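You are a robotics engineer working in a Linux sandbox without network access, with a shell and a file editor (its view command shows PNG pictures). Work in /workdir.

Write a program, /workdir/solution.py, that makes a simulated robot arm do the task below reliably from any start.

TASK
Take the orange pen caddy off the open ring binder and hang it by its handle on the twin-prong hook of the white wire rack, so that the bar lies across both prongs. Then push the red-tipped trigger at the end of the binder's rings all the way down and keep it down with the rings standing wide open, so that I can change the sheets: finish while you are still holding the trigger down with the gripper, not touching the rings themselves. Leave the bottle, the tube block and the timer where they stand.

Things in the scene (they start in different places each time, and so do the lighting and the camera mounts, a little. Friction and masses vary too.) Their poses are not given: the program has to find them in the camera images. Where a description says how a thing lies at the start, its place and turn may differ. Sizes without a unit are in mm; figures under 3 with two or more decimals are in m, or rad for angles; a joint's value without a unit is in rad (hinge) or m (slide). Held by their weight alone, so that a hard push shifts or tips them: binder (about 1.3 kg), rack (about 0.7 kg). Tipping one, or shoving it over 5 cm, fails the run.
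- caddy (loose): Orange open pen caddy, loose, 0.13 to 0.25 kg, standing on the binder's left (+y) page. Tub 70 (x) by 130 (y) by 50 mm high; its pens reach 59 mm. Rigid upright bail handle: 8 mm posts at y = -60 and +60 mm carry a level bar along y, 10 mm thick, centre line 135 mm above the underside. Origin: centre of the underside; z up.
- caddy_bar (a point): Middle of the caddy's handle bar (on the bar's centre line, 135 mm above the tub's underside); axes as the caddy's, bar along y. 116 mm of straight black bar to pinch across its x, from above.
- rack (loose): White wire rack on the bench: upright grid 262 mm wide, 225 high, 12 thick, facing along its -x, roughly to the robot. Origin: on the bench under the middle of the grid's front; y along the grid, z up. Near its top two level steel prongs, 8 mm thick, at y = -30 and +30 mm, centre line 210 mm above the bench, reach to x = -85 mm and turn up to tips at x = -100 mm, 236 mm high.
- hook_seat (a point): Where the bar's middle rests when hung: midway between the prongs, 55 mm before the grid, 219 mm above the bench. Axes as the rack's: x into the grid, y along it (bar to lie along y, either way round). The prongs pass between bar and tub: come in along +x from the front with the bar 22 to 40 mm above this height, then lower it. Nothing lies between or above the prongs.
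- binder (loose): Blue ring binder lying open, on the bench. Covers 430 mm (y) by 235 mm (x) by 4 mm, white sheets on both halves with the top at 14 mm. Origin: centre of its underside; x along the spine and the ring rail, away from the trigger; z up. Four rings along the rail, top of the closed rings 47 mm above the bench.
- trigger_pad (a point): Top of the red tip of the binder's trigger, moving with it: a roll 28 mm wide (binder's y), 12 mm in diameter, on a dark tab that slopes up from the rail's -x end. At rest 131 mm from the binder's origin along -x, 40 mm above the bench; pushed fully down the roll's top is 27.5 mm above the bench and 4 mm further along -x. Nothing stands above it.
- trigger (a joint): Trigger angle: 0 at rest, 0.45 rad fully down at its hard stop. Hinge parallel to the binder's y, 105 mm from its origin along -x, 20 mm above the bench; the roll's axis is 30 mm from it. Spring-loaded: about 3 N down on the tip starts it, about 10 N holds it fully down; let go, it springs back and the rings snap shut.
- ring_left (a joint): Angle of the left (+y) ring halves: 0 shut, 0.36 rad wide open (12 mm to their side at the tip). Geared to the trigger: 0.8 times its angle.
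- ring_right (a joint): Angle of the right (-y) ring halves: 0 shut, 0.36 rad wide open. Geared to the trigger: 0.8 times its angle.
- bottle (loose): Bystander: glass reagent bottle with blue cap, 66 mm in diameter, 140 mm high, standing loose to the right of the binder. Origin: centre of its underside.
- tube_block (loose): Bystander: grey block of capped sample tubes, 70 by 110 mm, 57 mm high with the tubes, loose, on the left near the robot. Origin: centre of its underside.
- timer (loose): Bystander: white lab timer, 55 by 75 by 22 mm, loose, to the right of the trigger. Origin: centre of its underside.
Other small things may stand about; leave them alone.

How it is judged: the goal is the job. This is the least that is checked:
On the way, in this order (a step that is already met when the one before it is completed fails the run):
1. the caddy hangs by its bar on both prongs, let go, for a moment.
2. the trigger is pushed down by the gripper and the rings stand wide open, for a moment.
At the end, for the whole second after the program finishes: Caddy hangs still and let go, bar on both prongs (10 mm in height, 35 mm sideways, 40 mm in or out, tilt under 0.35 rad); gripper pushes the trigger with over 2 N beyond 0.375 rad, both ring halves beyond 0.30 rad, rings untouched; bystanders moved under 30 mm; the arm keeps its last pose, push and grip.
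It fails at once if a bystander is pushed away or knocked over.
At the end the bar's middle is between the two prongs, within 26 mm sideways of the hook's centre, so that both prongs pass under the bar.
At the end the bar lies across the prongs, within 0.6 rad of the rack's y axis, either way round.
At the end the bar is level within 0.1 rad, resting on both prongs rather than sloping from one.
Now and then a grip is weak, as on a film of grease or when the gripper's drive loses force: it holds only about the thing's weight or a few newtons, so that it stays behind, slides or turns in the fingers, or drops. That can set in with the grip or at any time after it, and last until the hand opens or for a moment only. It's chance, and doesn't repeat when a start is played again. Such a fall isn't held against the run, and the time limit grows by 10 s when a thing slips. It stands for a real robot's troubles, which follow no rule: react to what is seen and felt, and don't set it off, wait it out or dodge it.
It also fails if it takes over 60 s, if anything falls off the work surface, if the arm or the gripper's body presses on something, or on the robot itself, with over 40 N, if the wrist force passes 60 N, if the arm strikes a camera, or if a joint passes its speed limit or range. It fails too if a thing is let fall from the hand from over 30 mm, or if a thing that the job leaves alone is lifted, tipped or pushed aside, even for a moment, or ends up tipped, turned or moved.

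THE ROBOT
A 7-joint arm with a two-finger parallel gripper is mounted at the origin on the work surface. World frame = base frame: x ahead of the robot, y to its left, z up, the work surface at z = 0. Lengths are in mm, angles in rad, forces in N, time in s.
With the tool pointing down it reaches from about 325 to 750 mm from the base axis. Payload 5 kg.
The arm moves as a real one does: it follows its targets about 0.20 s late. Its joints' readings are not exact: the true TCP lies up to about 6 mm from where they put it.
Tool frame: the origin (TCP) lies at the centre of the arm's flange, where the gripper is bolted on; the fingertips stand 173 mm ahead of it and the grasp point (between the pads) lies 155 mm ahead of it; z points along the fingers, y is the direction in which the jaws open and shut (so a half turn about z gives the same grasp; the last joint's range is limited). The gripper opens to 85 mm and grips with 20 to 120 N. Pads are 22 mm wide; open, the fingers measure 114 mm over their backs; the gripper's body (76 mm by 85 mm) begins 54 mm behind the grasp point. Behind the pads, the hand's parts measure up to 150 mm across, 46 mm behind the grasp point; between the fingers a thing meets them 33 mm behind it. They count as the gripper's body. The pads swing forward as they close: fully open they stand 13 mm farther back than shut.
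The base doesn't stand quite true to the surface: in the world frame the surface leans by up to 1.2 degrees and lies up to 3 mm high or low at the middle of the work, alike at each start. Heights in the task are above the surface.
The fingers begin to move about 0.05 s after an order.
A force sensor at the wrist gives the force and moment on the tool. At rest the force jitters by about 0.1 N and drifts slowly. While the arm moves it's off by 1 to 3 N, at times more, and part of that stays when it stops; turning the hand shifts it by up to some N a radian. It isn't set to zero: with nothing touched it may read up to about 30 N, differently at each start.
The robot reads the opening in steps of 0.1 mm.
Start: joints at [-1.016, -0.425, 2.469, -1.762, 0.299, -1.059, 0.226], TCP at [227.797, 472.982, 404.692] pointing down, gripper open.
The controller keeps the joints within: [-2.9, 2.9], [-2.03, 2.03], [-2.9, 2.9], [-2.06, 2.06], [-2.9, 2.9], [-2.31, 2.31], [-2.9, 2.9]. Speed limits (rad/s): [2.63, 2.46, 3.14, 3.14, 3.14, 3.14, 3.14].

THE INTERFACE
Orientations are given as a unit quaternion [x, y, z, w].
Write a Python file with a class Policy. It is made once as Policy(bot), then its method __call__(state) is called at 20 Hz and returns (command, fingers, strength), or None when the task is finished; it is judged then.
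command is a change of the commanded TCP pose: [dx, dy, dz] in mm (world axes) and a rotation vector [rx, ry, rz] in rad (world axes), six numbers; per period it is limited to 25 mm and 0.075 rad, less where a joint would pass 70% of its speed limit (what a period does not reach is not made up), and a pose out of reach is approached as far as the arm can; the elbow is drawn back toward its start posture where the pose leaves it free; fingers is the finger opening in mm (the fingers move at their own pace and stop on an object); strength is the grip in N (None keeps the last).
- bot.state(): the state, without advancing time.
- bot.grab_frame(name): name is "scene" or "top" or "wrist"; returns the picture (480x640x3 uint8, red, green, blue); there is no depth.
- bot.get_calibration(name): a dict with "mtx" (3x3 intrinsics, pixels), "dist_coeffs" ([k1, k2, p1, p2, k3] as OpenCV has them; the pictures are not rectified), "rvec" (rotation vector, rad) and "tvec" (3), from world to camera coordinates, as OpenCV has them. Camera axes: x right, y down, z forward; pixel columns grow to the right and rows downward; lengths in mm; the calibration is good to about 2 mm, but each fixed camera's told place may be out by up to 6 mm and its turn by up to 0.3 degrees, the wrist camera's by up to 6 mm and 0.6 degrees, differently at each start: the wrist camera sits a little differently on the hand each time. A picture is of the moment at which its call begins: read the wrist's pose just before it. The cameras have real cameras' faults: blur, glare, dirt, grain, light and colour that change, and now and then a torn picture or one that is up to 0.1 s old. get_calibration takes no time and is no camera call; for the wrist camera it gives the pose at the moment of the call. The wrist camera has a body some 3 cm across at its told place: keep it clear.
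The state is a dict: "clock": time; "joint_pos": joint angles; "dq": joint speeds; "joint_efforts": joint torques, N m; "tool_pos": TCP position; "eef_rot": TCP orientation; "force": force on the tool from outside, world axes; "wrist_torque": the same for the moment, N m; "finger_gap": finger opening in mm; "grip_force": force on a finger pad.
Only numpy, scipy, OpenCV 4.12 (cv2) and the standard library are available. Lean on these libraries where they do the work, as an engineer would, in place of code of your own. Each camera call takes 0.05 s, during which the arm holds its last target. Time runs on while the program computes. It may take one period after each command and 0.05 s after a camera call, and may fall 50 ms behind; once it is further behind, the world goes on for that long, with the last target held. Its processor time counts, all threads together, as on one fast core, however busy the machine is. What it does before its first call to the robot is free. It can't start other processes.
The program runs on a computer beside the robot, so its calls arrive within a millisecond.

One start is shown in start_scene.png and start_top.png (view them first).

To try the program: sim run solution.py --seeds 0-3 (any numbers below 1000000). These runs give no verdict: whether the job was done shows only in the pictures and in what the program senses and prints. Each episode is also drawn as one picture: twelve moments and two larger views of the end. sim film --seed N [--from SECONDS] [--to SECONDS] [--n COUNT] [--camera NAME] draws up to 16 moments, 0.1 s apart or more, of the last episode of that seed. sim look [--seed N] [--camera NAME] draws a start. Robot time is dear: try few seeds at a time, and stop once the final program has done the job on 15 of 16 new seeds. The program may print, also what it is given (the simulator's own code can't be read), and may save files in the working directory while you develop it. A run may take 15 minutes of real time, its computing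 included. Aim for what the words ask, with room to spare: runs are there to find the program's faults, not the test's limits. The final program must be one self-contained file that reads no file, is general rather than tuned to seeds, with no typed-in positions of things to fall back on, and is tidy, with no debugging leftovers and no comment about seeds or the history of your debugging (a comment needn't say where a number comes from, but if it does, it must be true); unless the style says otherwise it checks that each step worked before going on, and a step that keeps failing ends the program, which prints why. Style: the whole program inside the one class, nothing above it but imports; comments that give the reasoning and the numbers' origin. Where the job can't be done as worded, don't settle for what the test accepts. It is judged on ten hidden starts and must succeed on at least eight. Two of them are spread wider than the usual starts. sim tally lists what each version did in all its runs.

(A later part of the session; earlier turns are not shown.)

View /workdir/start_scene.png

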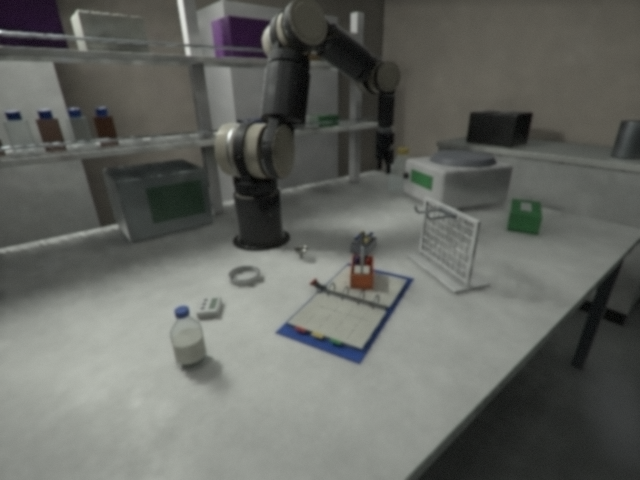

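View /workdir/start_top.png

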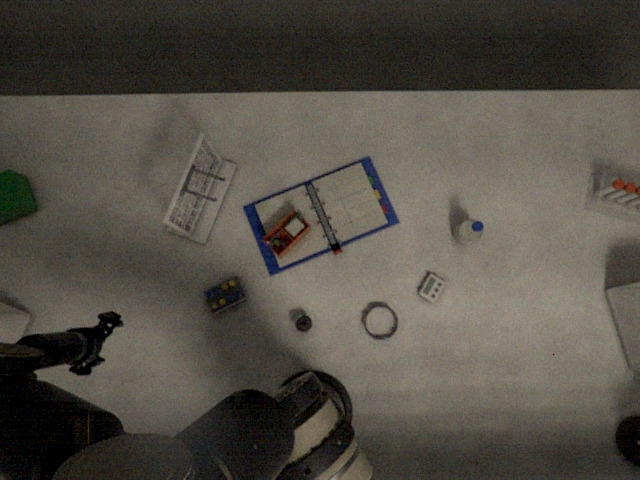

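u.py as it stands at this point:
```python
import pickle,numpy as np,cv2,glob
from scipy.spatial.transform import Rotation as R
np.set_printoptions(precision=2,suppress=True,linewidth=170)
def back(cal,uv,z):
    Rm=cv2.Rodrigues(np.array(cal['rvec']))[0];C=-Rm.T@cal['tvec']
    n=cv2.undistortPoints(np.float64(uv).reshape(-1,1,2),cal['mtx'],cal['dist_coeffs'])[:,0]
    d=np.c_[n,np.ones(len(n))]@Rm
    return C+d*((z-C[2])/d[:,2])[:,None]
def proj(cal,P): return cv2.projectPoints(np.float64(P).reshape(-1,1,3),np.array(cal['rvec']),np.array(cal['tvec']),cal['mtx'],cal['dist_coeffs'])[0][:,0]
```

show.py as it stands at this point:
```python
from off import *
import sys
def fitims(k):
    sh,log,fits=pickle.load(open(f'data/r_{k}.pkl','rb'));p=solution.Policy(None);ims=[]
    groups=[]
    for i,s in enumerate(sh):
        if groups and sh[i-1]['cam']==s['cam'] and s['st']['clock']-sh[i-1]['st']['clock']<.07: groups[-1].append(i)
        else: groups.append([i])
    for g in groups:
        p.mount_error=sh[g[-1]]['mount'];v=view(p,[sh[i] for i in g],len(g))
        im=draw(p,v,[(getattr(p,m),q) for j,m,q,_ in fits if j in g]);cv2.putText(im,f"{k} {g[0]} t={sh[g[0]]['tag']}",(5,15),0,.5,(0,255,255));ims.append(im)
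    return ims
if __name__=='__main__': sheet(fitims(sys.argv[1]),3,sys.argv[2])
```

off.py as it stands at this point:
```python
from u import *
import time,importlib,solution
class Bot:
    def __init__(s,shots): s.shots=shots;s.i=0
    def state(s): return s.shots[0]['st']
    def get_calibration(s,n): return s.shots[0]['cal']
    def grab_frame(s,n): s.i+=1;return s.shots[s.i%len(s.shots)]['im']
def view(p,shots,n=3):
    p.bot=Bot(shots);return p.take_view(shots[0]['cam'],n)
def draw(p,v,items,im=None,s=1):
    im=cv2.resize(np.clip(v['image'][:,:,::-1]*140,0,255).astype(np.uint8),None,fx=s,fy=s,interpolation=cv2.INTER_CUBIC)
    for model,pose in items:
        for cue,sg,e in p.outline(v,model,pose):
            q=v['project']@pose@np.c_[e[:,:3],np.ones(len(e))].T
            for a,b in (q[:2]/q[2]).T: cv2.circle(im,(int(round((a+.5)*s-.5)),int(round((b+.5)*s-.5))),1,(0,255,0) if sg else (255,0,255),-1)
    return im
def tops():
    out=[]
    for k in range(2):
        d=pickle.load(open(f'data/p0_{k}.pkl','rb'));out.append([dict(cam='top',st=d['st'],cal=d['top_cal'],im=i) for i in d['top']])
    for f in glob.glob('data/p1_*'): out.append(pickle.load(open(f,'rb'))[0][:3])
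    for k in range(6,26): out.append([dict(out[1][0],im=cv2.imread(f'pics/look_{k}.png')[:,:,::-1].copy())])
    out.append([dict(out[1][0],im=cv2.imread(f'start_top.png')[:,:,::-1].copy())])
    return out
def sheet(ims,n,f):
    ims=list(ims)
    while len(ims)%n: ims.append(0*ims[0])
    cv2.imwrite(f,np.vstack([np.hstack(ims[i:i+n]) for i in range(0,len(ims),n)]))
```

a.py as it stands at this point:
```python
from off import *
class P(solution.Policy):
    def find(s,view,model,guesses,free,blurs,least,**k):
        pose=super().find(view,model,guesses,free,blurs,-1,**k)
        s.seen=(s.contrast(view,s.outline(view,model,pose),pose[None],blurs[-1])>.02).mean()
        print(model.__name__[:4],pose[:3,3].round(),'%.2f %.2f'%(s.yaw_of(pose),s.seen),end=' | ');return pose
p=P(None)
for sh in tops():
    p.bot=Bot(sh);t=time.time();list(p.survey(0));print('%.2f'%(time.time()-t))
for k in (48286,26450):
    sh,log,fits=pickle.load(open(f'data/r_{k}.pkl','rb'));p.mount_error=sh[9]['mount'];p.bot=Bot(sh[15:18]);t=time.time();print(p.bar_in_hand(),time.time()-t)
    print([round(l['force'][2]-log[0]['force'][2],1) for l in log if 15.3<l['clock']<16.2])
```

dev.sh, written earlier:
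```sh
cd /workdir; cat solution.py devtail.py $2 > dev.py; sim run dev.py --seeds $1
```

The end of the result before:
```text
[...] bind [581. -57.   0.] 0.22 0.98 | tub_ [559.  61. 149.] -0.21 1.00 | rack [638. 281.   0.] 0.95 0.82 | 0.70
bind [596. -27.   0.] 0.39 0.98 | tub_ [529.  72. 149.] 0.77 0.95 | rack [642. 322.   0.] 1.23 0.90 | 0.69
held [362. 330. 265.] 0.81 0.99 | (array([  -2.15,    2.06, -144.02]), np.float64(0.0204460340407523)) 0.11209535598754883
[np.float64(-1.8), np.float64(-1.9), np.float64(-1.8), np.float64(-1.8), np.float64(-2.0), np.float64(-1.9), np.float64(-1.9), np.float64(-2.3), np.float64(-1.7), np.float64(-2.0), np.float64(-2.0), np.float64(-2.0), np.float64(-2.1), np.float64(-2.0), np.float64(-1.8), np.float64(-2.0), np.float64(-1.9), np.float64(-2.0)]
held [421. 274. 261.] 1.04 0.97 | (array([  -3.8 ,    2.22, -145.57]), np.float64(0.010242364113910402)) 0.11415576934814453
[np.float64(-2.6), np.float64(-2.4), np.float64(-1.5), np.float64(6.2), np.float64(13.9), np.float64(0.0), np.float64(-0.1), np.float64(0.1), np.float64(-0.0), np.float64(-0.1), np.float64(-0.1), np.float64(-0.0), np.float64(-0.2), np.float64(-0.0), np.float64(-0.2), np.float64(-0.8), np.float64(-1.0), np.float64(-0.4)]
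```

```bash
cd /workdir; bash dev.sh 5-8
```

```text
seed 5: ran (31.97 s, 0.82 s of it while the program computed)
  peaks (forces smoothed over 0.04 s; joint_speed as a share of its limit): {'wrist_N': 23.08, 'joint_speed': 0.55}
  printed:
    key 42421
    0.0 binder [ 667.6 -210.     0. ] -0.29 [0. 0.] seen 0.98 
    0.0 tub [670.5 -89.6 149. ] -0.75 [0. 0.] seen 0.95 
    0.0 rack [509.7 331.5   0. ] 0.90 [0. 0.] seen 0.78 
    0.0 pads [230.8 476.1 402.4] 1.12 [-0.  0.] seen 0.95 [-4.08 -1.46 -2.12]
    4.0 hook [515.7 335.6  -0.1] 0.90 [0. 0.] seen 0.92 
    7.5 caddy [667.3 -91.1 154.6] -0.75 [0. 0.] seen 0.94 [-240.31 -383.76  154.7 ]
    12.5 held [401.2 189.7 251.7] 0.90 [ 0. -0.] seen 0.96 [  0.55   0.18 154.06]
    15.6 released [-57.95  -0.5  221.53] [-1.11 -1.37 -0.17]
    17.4 caddy [480.1 288.8 227.5] 0.90 [0. 0.] seen 0.86 [-58.76  -1.1  227.58]
    22.7 roll [ 538.7 -173.2   34. ] -0.29 [0. 0.] seen 0.81 
    Done: the caddy hangs on the rack and the trigger is held down.
    end F [-1.47  2.31 19.64] z 202.8 max|q| [2.69 0.92 2.86 2.04 0.68 1.51 1.69]
seed 6: ran (33.74 s, 0.84 s of it while the program computed)
  peaks (forces smoothed over 0.04 s; joint_speed as a share of its limit): {'wrist_N': 20.38, 'joint_speed': 0.76}
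  printed:
    key 60066
    0.0 binder [ 587.8 -117.4    0. ] -0.19 [0. 0.] seen 0.96 
    0.0 tub [644.6  -2.6 149. ] -0.37 [0. 0.] seen 1.00 
    0.0 rack [554.8 443.4   0. ] 1.18 [0. 0.] seen 0.85 
    0.0 pads [229.5 472.2 409.4] 1.12 [-0.  0.] seen 0.93 [-0.01 -1.99  4.88]
    4.5 hook [555.6 437.4  -1. ] 1.19 [0. 0.] seen 0.91 
    7.8 caddy [639.9  -5.4 151.3] -0.36 [0. 0.] seen 0.96 [-379.21 -243.74  152.31]
    12.7 held [485.  265.6 251.9] 1.18 [ 0.   -0.01] seen 0.97 [  2.24   0.01 153.39]
    16.1 released [-57.99  -2.26 219.33] [-3.45 -1.03  2.8 ]
    17.9 caddy [534.2 382.3 220.8] 1.19 [0. 0.] seen 0.86 [-59.14  -0.73 221.8 ]
    24.9 roll [457.  -89.9  34. ] -0.19 [0. 0.] seen 0.81 
    Done: the caddy hangs on the rack and the trigger is held down.
    end F [-2.17 -0.85 20.29] z 202.5 max|q| [2.59 2.02 2.81 2.06 1.9  2.31 1.95]
seed 7: ran (22.65 s, 1.7 s of it while the program computed)
  peaks (forces smoothed over 0.04 s; joint_speed as a share of its limit): {'wrist_N': 22.33, 'joint_speed': 0.53}
  printed:
    key 40139
    0.0 binder [611.2 -82.8   0. ] -0.37 [0. 0.] seen 0.96 
    0.0 tub [643.6  42.4 149. ] -0.00 [0. 0.] seen 0.96 
    0.0 rack [459.2 289.6   0. ] 0.93 [0. 0.] seen 0.78 
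    0.0 pads [226.2 473.5 406.8] 1.12 [-0.  0.] seen 1.00 [0.26 1.56 2.28]
    3.9 hook [465.5 296.8  -1.6] 0.94 [0. 0.] seen 0.88 
    6.7 caddy [641.   38.6 151.1] -0.04 [0. 0.] seen 0.90 [-104.88 -294.05  152.66]
    hanging the caddy, attempt 1: the arm stays 37 mm short of its goal
    14.5 released [-156.38  -18.2   269.41] [-1.24  0.29 -1.31]
    18.0 caddy [439.9 102.6 222.1] 2.79 [0. 0.] seen 0.36 [-171.81  -93.91  223.64]
    hanging the caddy, attempt 2: low 0.36363636363636365
    19.4 caddy [439.5 103.2 223.1] 2.79 [0. 0.] seen 0.37 [-171.62  -93.24  224.64]
    hanging the caddy, attempt 3: low 0.3712121212121212
    20.8 caddy [440.  102.5 221.7] 2.79 [0. 0.] seen 0.36 [-171.84  -94.03  223.3 ]
    hanging the caddy, attempt 4: low 0.36363636363636365
    Stopped: hanging the caddy failed 4 times
    end F [-1.44  0.46  0.25] z 514.4 max|q| [2.38 0.86 2.9  2.06 0.46 1.44 1.63]
seed 8: ran (30.51 s, 2.21 s of it while the program computed)
  peaks (forces smoothed over 0.04 s; joint_speed as a share of its limit): {'wrist_N': 28.17, 'joint_speed': 0.55}
  printed:
    key 73167
    0.0 binder [619.7 -86.    0. ] 0.24 [0. 0.] seen 0.98 
    0.0 tub [616.5  33.9 149. ] 0.11 [0. 0.] seen 1.00 
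    0.0 rack [470.7 284.    0. ] 0.92 [0. 0.] seen 0.82 
    0.0 pads [225.2 472.6 406.7] 1.12 [-0.  0.] seen 0.91 [1.45 2.15 2.11]
    3.9 hook [473.2 276.5  -6.7] 0.83 [0. 0.] seen 0.70 
    6.5 caddy [611.1  33.3 152.5] 0.11 [0. 0.] seen 0.92 [ -87.6  -265.52  159.21]
    hanging the caddy, attempt 1: the arm stays 47 mm short of its goal
    14.8 released [-147.32  -19.37  273.27] [ 3.13  0.42 -1.62]
    18.4 caddy [416.9 154.1 134.3] 0.91 [0. 0.] seen 0.95 [-128.45  -40.51  140.96]
    20.6 caddy [414.7 155.  136.7] 0.91 [0. 0.] seen 0.94 [-129.29  -38.23  143.37]
    hanging the caddy, attempt 2: the caddy is too close under the rack for the hand to reach it
    22.8 caddy [415.7 154.4 136.1] 0.90 [0. 0.] seen 0.92 [-129.08  -39.39  142.76]
    24.8 caddy [414.7 155.  136.4] 0.91 [0. 0.] seen 0.93 [-129.25  -38.26  143.09]
    hanging the caddy, attempt 3: the caddy is too close under the rack for the hand to reach it
    26.9 caddy [415.9 154.2 134.2] 0.91 [0. 0.] seen 0.92 [-129.07  -39.65  140.89]
    28.8 caddy [414.6 155.1 137. ] 0.91 [0. 0.] seen 0.93 [-129.26  -38.1   143.63]
    hanging the caddy, attempt 4: the caddy is too close under the rack for the hand to reach it
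    Stopped: hanging the caddy failed 4 times
    end F [2.67 0.48 0.1 ] z 410.1 max|q| [2.34 0.79 2.9  2.06 0.44 1.46 1.66]
seed 5 drawn, picture: /workdir/pics/film_11_5.png
seed 6 drawn, picture: /workdir/pics/film_11_6.png
seed 7 drawn, picture: /workdir/pics/film_11_7.png
seed 8 drawn, picture: /workdir/pics/film_11_8.png
4 run
```

```bash
cd /workdir; cat > kin.py <<'E'
from u import *
from scipy.optimize import least_squares
L=[]
for f in glob.glob('data/r_*')+glob.glob('data/p1_*'): L+=pickle.load(open(f,'rb'))[1][::12]
Q=np.array([l['joint_pos'] for l in L]);P=np.array([l['tool_pos'] for l in L]);O=R.from_quat([l['eef_rot'] for l in L])
import itertools
def fk(Q,sg,p):
    Rm=R.identity(len(Q));pos=np.zeros((len(Q),3))
    for i in range(7):
        pos=pos+Rm.apply(p[3*i:3*i+3]);ax=np.array([0,0,1.]) if i%2==0 else np.array([0,1.,0])
        Rm=Rm*R.from_rotvec(np.outer(Q[:,i]*sg[i],ax))
    return pos+Rm.apply(p[21:24]),Rm
best=[]
for sg in itertools.product((1,-1),repeat=7):
  for off in range(4):
    Rm=R.from_rotvec([0,0,off*np.pi/2])*fk(Q,sg,np.zeros(24))[1];d=Rm.inv()*O;best.append(((d*d[0].inv()).magnitude().mean(),sg,off,d[0].as_rotvec()))
best.sort(key=lambda x:x[0]);print(best[:4])
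_,sg,off,_=best[0];Rz=R.from_rotvec([0,0,off*np.pi/2])
r=least_squares(lambda p:np.r_[(Rz.apply(fk(Q,sg,p)[0])-P).ravel(),p*1e-3],np.zeros(24));print(r.x.reshape(8,3),np.abs(r.fun[:-24]).max())
for k in (40139,60066):
    log=pickle.load(open(f'data/r_{k}.pkl','rb'))[1]
    for l in log[::10]:
        if np.abs(l['joint_pos'][3])>1.95: print('%.1f'%l['clock'],l['tool_pos'],'%.0f'%np.hypot(*l['tool_pos'][:2]),l['target'],l['joint_pos'],R.from_quat(l['eef_rot']).as_matrix()[:2,2])
E
python3 kin.py; python3 show.py 73167 v1.png;python3 show.py 40139 v2.png
```

View /workdir/v1.png

View /workdir/v2.png

View /workdir/pics/film_11_6.png

```text
[(np.float64(3.84327986538427e-16), (1, -1, 1, 1, 1, 1, 1), 2, array([-0., -0.,  0.])), (np.float64(4.593265833595667e-16), (1, 1, 1, -1, 1, -1, 1), 0, array([-0.  ,  0.  , -3.14])), (np.float64(0.02570117313247016), (1, 1, 1, -1, 1, -1, 1), 1, array([-0.  , -0.  , -1.57])), (np.float64(0.02570117313247016), (1, 1, 1, -1, 1, -1, 1), 3, array([-0.  , -0.  ,  1.57]))]
[[  0.     0.   181.32]
 [  0.   -55.25 181.32]
 [ -0.   -55.25 210.59]
 [ -0.    47.83 210.59]
 [ -0.    47.83 170.11]
 [  0.    34.6  170.11]
 [  0.    34.6   99.75]
 [ -0.    -0.    99.75]] 6.432467594663649e-05
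10.8 [451.33  79.96 405.6 ] 458 [402.06 113.95 404.42   2.32] [-1.92 -0.13  2.67 -2.01  0.08 -1.01 -1.41] [-0.  0.]
11.3 [396.6  145.94 416.85] 423 [356.29 147.4  404.42   2.51] [-1.86 -0.02  2.9  -2.06  0.03 -1.08 -1.43] [-0.03 -0.01]
11.8 [390.34 154.73 418.96] 420 [356.29 147.4  404.42   2.51] [-1.83 -0.01  2.9  -2.06  0.03 -1.09 -1.45] [-0.03 -0.01]
12.3 [387.28 160.45 419.83] 419 [356.29 147.4  404.42   2.51] [-1.82 -0.01  2.9  -2.06  0.03 -1.09 -1.44] [-0.03 -0.01]
12.8 [387.15 160.62 419.88] 419 [356.29 147.4  404.42   2.51] [-1.82 -0.01  2.9  -2.06  0.03 -1.09 -1.44] [-0.03 -0.01]
13.3 [387.53 159.73 419.8 ] 419 [356.29 147.4  404.42   2.51] [-1.82 -0.01  2.9  -2.06  0.03 -1.09 -1.44] [-0.03 -0.01]
13.8 [387.81 159.77 419.82] 419 [356.29 147.4  404.42   2.51] [-1.82 -0.01  2.9  -2.06  0.03 -1.09 -1.44] [-0.03 -0.01]
14.3 [387.88 159.76 419.84] 419 [356.29 147.4  404.42   2.51] [-1.82 -0.01  2.9  -2.06  0.03 -1.09 -1.44] [-0.03 -0.01]
14.8 [387.88 159.79 419.85] 420 [356.29 147.4  404.42   2.51] [-1.82 -0.01  2.9  -2.06  0.03 -1.09 -1.44] [-0.03 -0.01]
15.3 [387.88 159.84 442.85] 420 [356.29 147.4  461.01   2.51] [-1.81  0.02  2.9  -2.02  0.02 -1.17 -1.43] [-0.03 -0.01]
21.2 [398.22 -38.56 474.96] 400 [389.19 -65.26 475.    -0.04] [-1.58 -0.49  1.49 -1.97  0.52 -1.26 -0.4 ] [0. 0.]
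21.7 [383.53 -82.27 473.55] 392 [381.5  -88.77 449.23  -0.19] [-1.69 -0.52  1.47 -1.98  0.54 -1.26 -0.27] [0. 0.]
22.2 [377.35 -85.39 405.5 ] 387 [381.5  -88.77 325.9   -0.19] [-2.   -0.89  1.55 -2.06  0.96 -1.3  -0.65] [-0.01  0.02]
22.7 [375.96 -91.67 330.12] 387 [381.5  -88.77 279.    -0.19] [-2.4  -1.7   1.19 -2.06  1.47 -1.95 -1.1 ] [-0.03 -0.02]
23.2 [378.22 -85.72 330.3 ] 388 [381.5  -88.77 279.    -0.19] [-2.43 -1.72  1.15 -2.06  1.52 -2.02 -1.13] [0.   0.01]
23.7 [378.25 -86.14 326.4 ] 388 [381.5  -88.77 279.    -0.19] [-2.43 -1.74  1.14 -2.06  1.52 -2.04 -1.13] [-0.    0.01]
24.2 [380.98 -90.16 286.54] 392 [381.5  -88.77 279.    -0.19] [-2.57 -1.99  0.96 -2.06  1.71 -2.28 -1.12] [-0.   -0.01]
24.7 [383.57 -88.26 282.09] 394 [381.5  -88.77 279.    -0.19] [-2.58 -2.01  0.94 -2.06  1.75 -2.31 -1.11] [0.01 0.01]
25.4 [395.25 -90.39 276.7 ] 405 [427.89 -89.55 266.27  -0.19] [-2.58 -2.02  0.95 -2.03  1.78 -2.29 -1.06] [0. 0.]
29.9 [452.37 -88.07 204.54] 461 [452.33 -88.99 204.28  -0.19] [-2.41 -2.    1.28 -1.95  1.9  -1.98 -0.9 ] [-0. -0.]
30.4 [452.18 -88.08 203.91] 461 [452.17 -88.96 203.71  -0.19] [-2.41 -2.    1.28 -1.95  1.9  -1.98 -0.9 ] [-0. -0.]
30.9 [452.03 -88.06 203.35] 461 [452.07 -88.94 203.15  -0.19] [-2.4  -2.01  1.29 -1.95  1.9  -1.98 -0.9 ] [-0. -0.]
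31.4 [451.95 -88.05 202.81] 460 [452.07 -88.94 202.61  -0.19] [-2.4  -2.01  1.29 -1.95  1.9  -1.97 -0.9 ] [-0. -0.]
31.9 [451.91 -88.01 202.53] 460 [452.07 -88.94 202.36  -0.19] [-2.4  -2.01  1.29 -1.96  1.9  -1.97 -0.9 ] [-0. -0.]
32.4 [451.9  -88.01 202.47] 460 [452.07 -88.94 202.33  -0.19] [-2.4  -2.01  1.29 -1.96  1.9  -1.97 -0.9 ] [-0. -0.]
```

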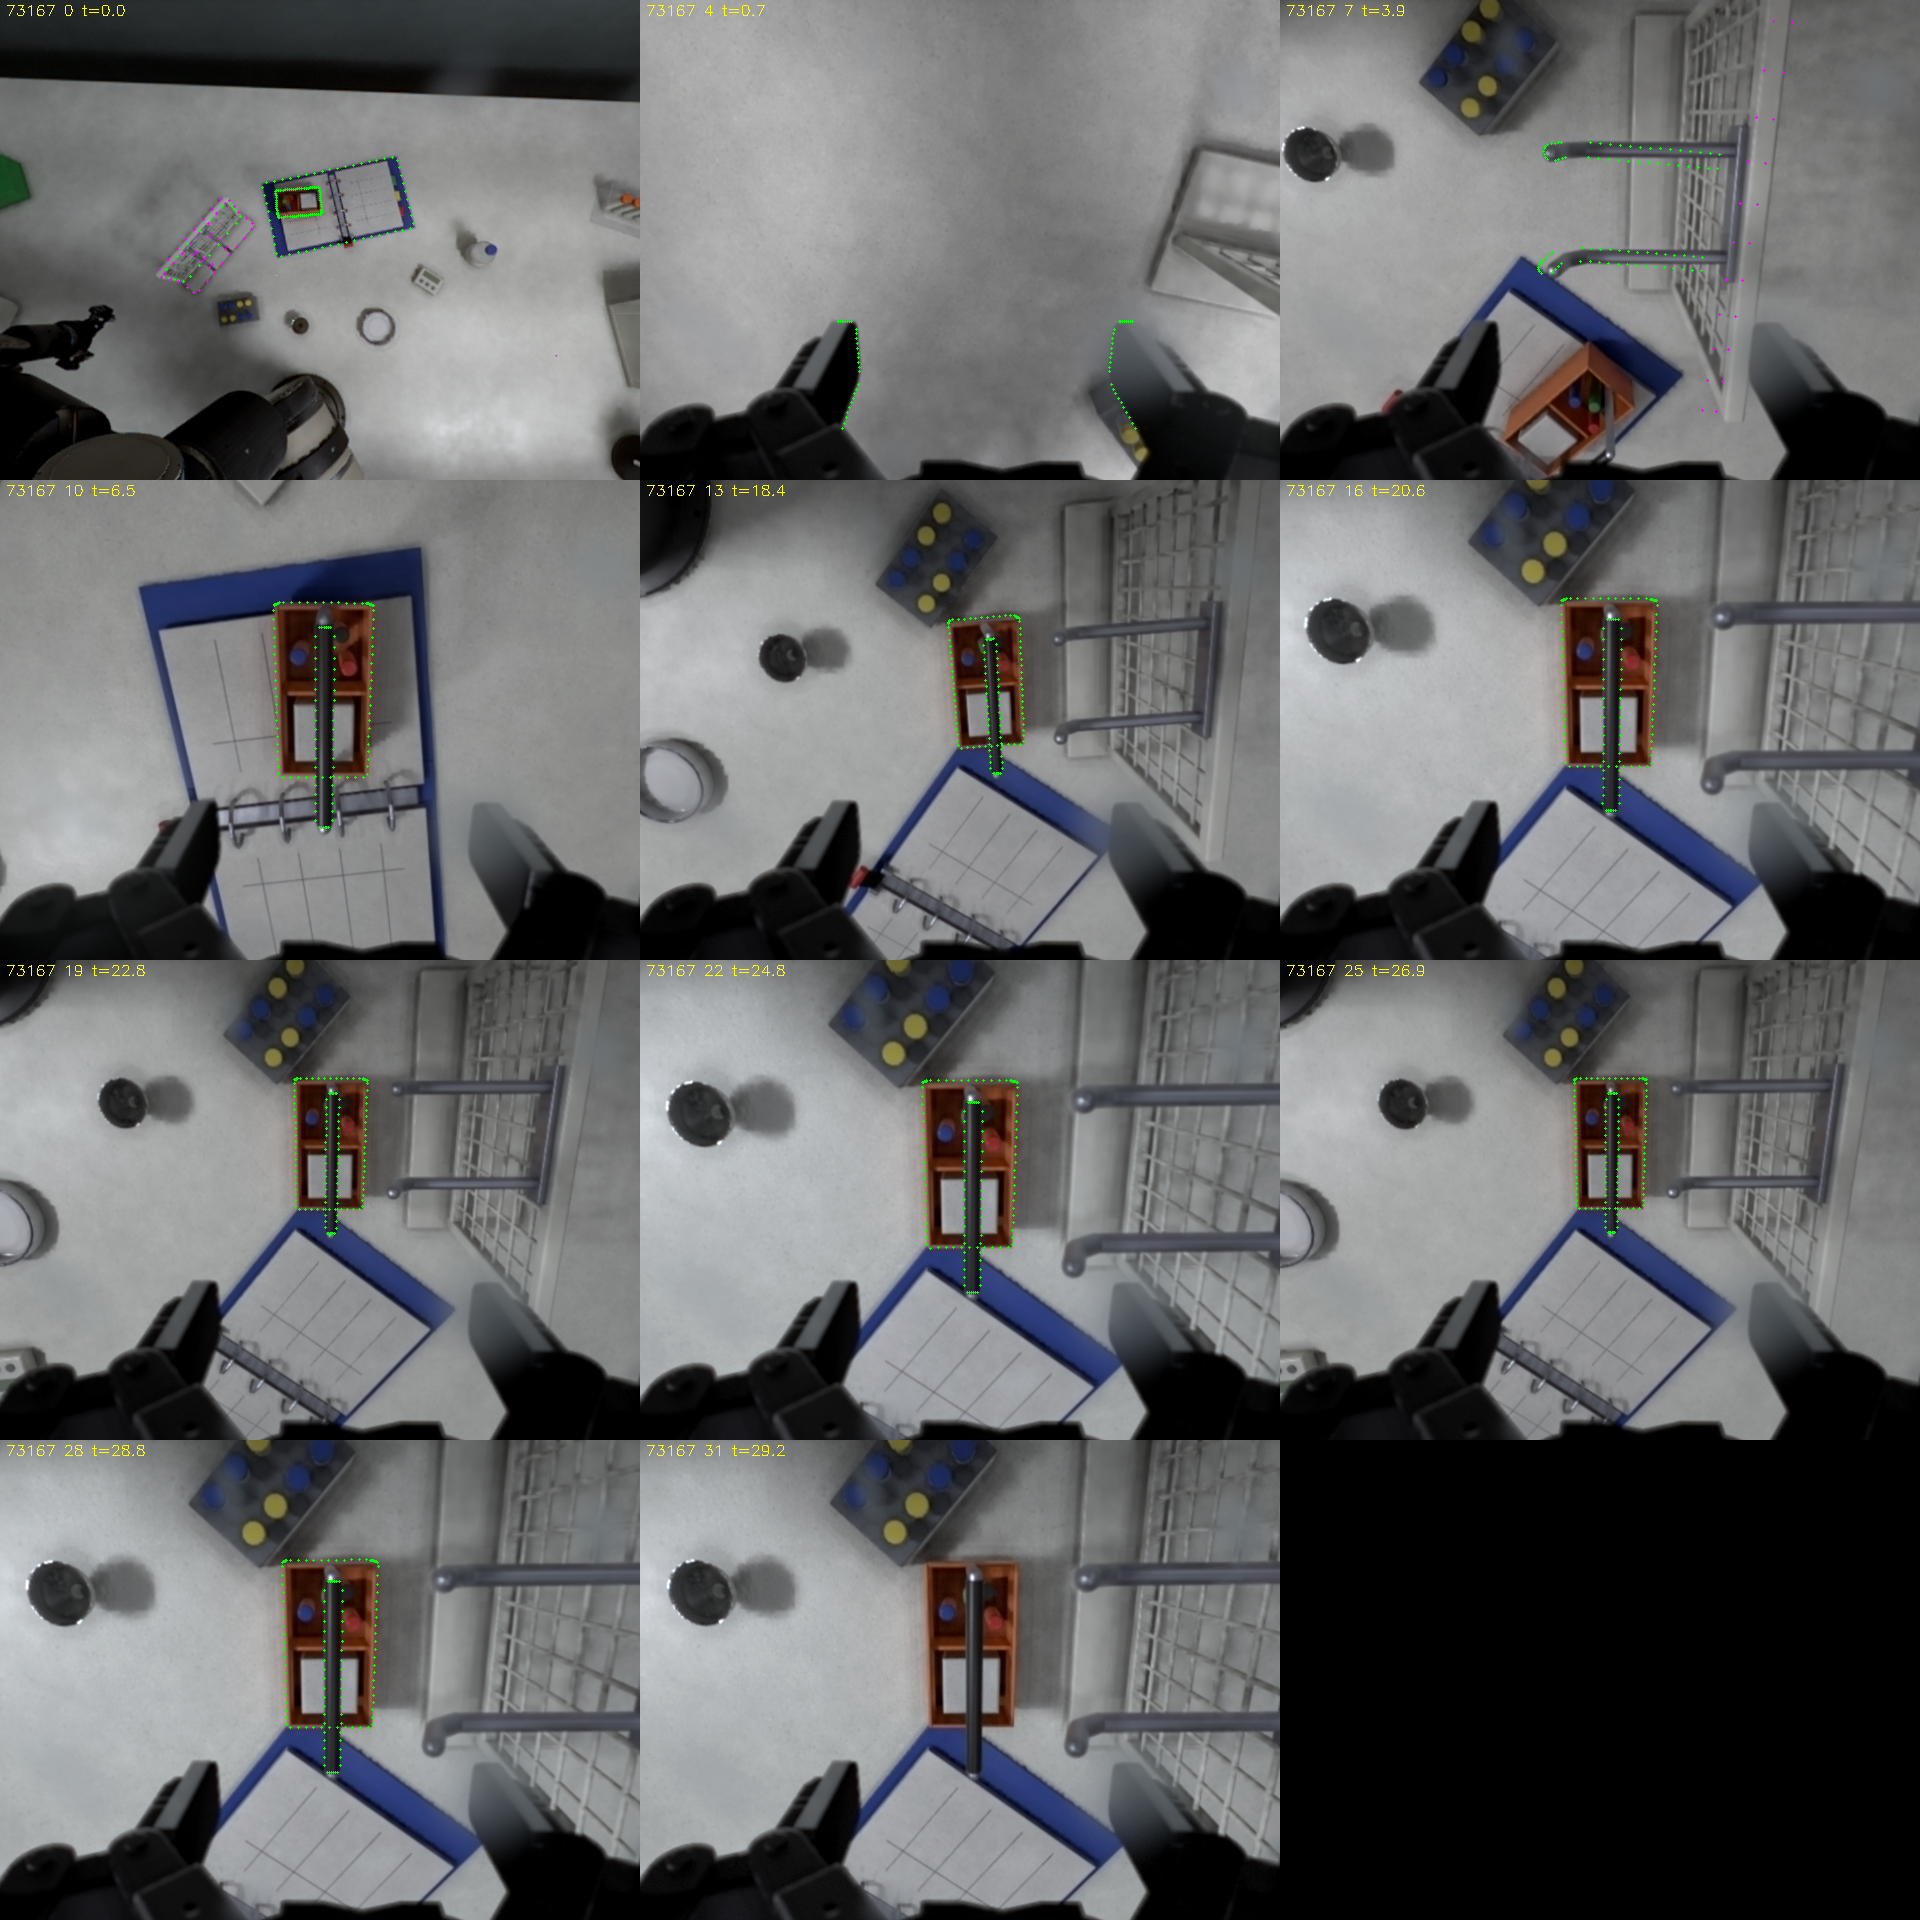

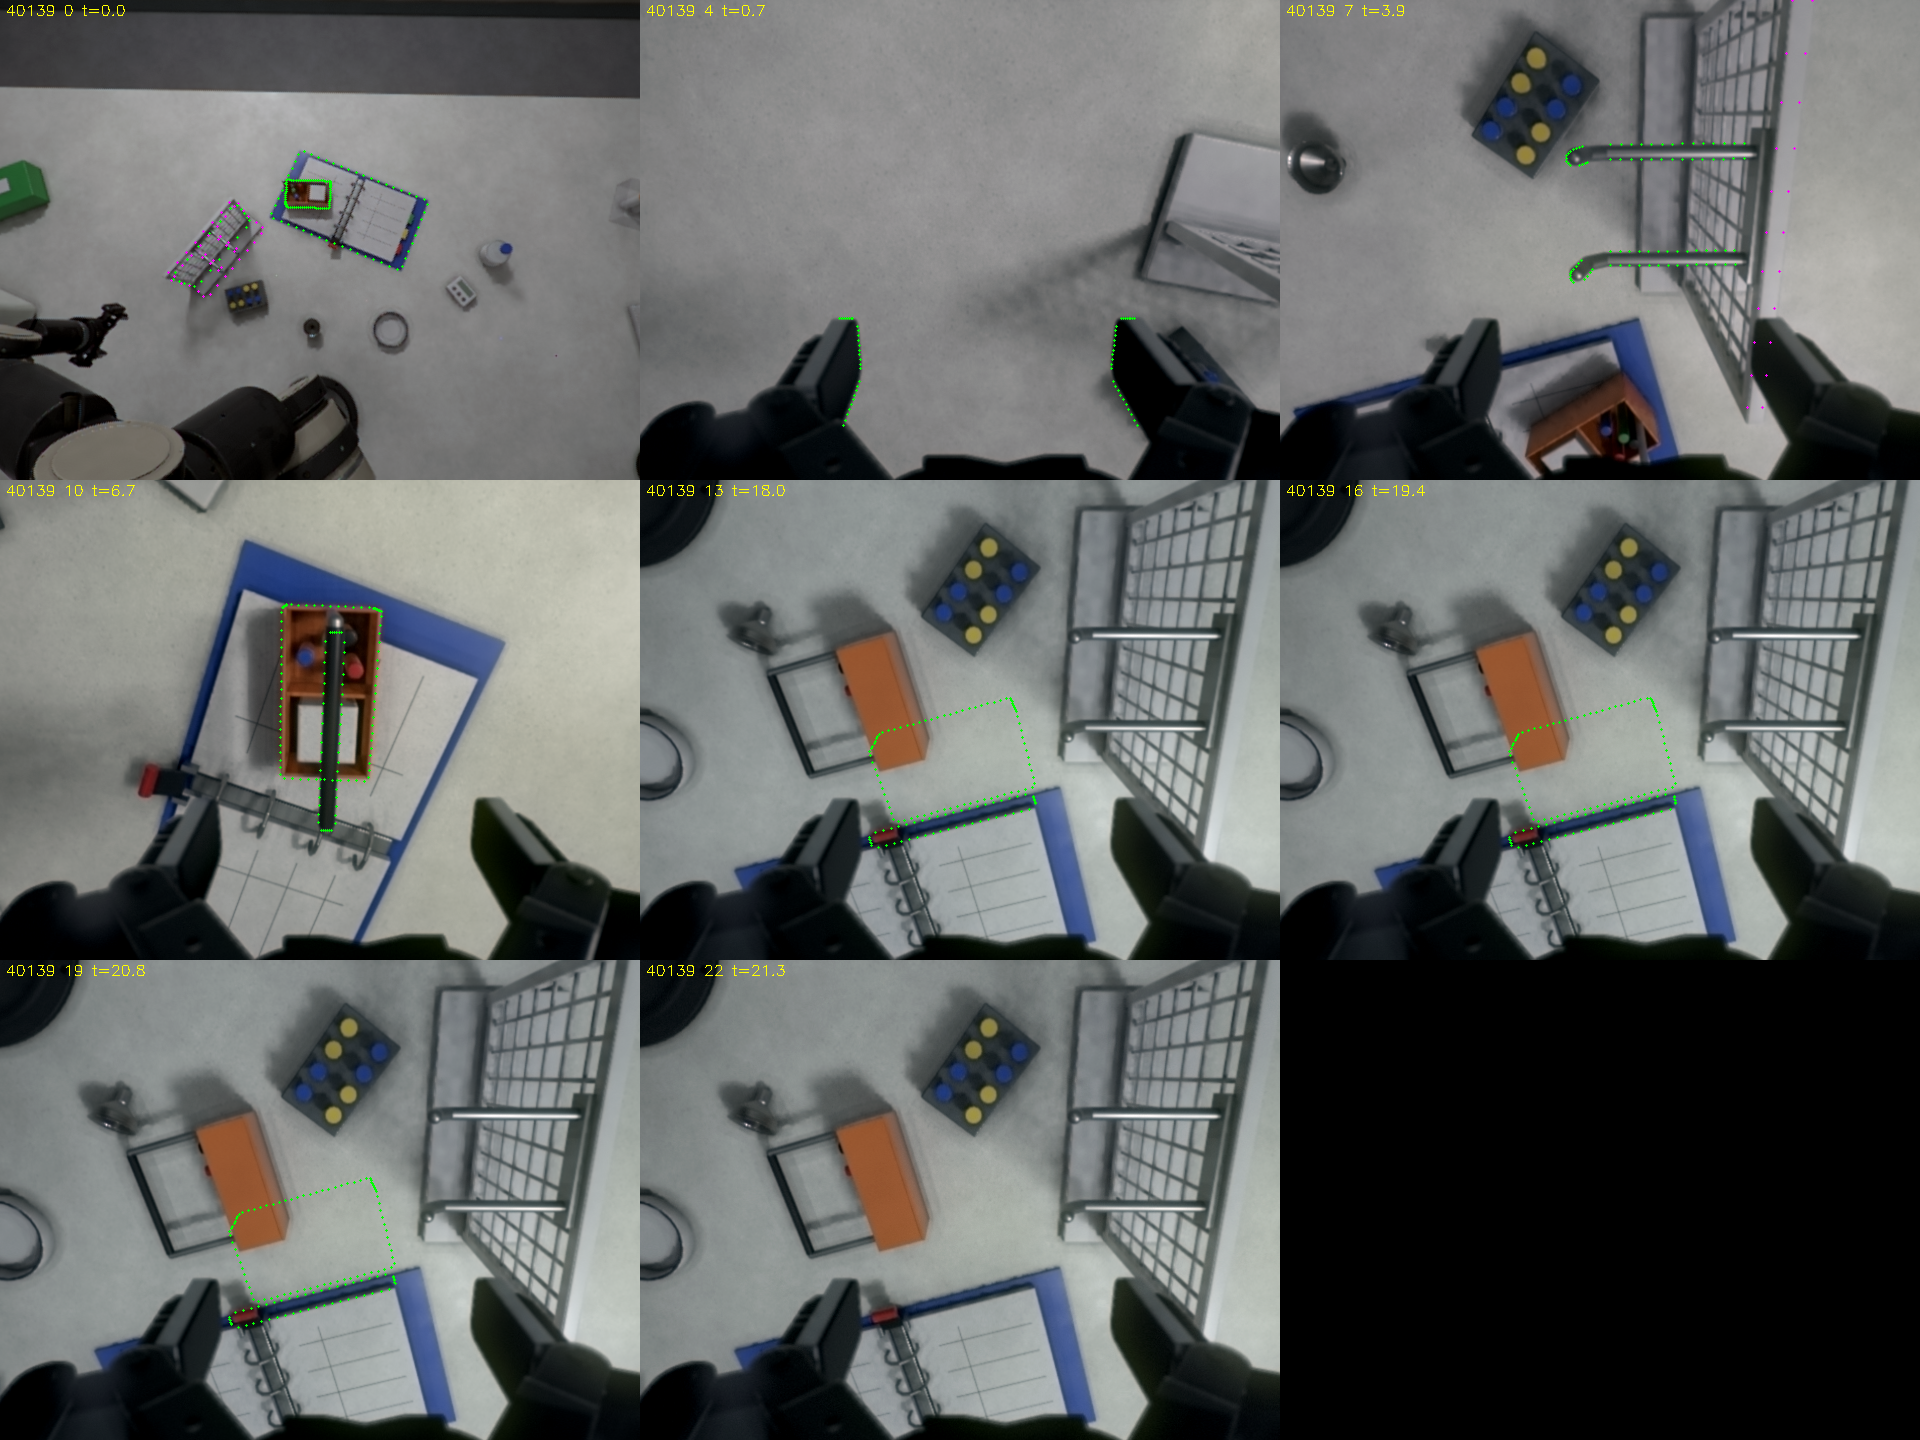

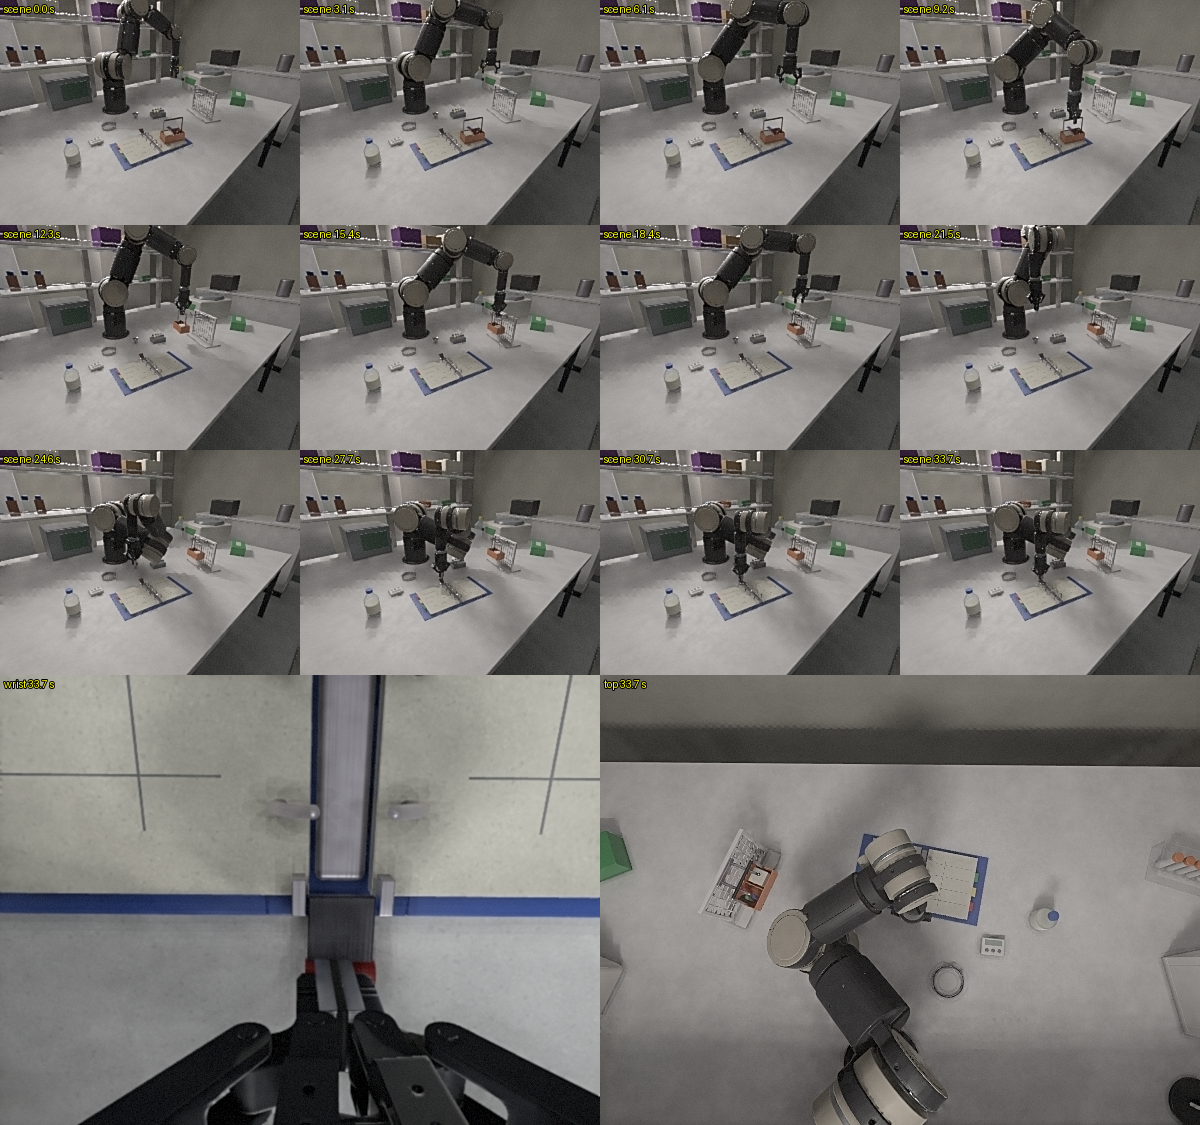

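```bash
cd /workdir; cat > arm.py <<'E'
from u import *
SG=np.array((1,-1,1,1,1,1,1));LIM=np.array([2.9,2.03,2.9,2.06,2.9,2.31,2.9]);VL=np.array([2.63,2.46,3.14,3.14,3.14,3.14,3.14])
Q0=np.array([-1.016,-0.425,2.469,-1.762,0.299,-1.059,0.226])
PP=np.array([[0,0,362.64],[0,0,0],[0,-110.5,210.59],[0,0,210.59],[0,95.66,170.11],[0,0,170.11],[0,69.2,0],[0,0,199.5]])
def fk(q):
    Rm=np.diag([-1.,-1,1]);p=np.zeros(3);ax=[];ps=[]
    for i in range(7):
        p=p+Rm@PP[i];a=np.array([0,0,1.]) if i%2==0 else np.array([0,1.,0]);ax.append(Rm@a*SG[i]);ps.append(p)
        Rm=Rm@cv2.Rodrigues(a*SG[i]*q[i])[0]
    p=p+Rm@PP[7];ax=np.array(ax);ps=np.array(ps)
    return p,Rm,np.r_[np.cross(ax,p-ps).T/1000,ax.T],ps
def ik(q,p,Rm,k=.02):
    q0=q.copy()
    for it in range(4):
        a,B,J,_=fk(q);e=np.r_[(p-a)/1000,cv2.Rodrigues(Rm@B.T)[0].ravel()];free=np.ones(7)
        for _ in range(3):
            Jf=J*free;Ji=Jf.T@np.linalg.inv(Jf@Jf.T+1e-5*np.eye(6))
            d=Ji@e+((np.eye(7)-Ji@Jf)@(k*(Q0-q)*free) if it==0 else 0)
            bad=(np.abs(q+d)>LIM+1e-9)&(free>0)&(np.abs(q)>LIM-1e-6)
            if not bad.any():break
            free[bad]=0
        q=np.clip(q+d,-LIM,LIM)
    return q0+(q-q0)/max(1,np.max(np.abs(q-q0)/(VL*.035)))
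if __name__=='__main__':
  for f in glob.glob('data/r_*'):
    log=pickle.load(open(f,'rb'))[1];out=[]
    for k in (0,.01,.03,.1,.2):
        q=Q0.copy();err=[]
        for i,l in enumerate(log[:-4]):
            t=l['target'];c,s=np.cos(t[3]),np.sin(t[3]);q=ik(q,t[:3],np.array([[c,s,0],[s,-c,0],[0,0,-1]]),k);err.append(np.abs(q-log[i+4]['joint_pos']).max())
        out.append(np.mean(err))
    el=np.array([fk(l['joint_pos'])[3][3] for l in log]);print(f,np.array(out),'elbow low',el[el[:,2].argmin()],log[-1]['joint_pos'],log[-1]['tool_pos'])
E
python3 arm.py; cat > a.py <<'E'
from off import *
p=solution.Policy(None);ims=[]
for k in (73167,60066,42421):
    sh,log,fits=pickle.load(open(f'data/r_{k}.pkl','rb'));v=view(p,sh[7:10])
    ims+=[cv2.resize(x[90:330,220:540],None,fx=2,fy=2,interpolation=cv2.INTER_CUBIC) for x in (draw(p,v,[]),cv2.cvtColor(np.uint8(p.cue_map(v,'steel',1)*800),cv2.COLOR_GRAY2BGR))]
sheet(ims,2,'v.png')
E
python3 a.py
```

View /workdir/v.png

```text
data/r_26450.pkl [0.55 0.54 0.51 0.5  0.5 ] elbow low [310.17 304.59 337.65] [-2.06 -1.34  1.96 -1.9   1.46 -1.13 -0.81] [491.66  14.8  201.19]
data/r_73167.pkl [0.95 0.1  0.15 0.19 0.2 ] elbow low [285.57 139.38 660.34] [-1.82 -0.08  2.81 -2.04  0.03 -1.03 -1.5 ] [416.  154.9 410.1]
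data/r_42421.pkl [0.12 0.1  0.11 0.12 0.12] elbow low [346.44  71.22 616.63] [-2.69 -0.86  2.71 -1.74  0.53 -0.67  0.02] [ 533.97 -171.79  202.81]
data/r_60066.pkl [0.68 0.69 0.69 0.69 0.69] elbow low [380.87 106.8  180.61] [-2.4  -2.01  1.29 -1.96  1.9  -1.97 -0.9 ] [451.9  -88.01 202.47]
data/r_40139.pkl [0.73 0.08 0.13 0.15 0.16] elbow low [305.64 140.92 638.92] [-1.7   0.15  2.84 -1.9  -0.05 -1.39 -1.36] [388.08 159.86 514.39]
data/r_48286.pkl [0.28 0.27 0.24 0.22 0.21] elbow low [350.77 113.79 594.19] [-2.37 -0.87  2.57 -1.87  0.77 -0.64  0.01] [513.84 -60.97 201.23]
```

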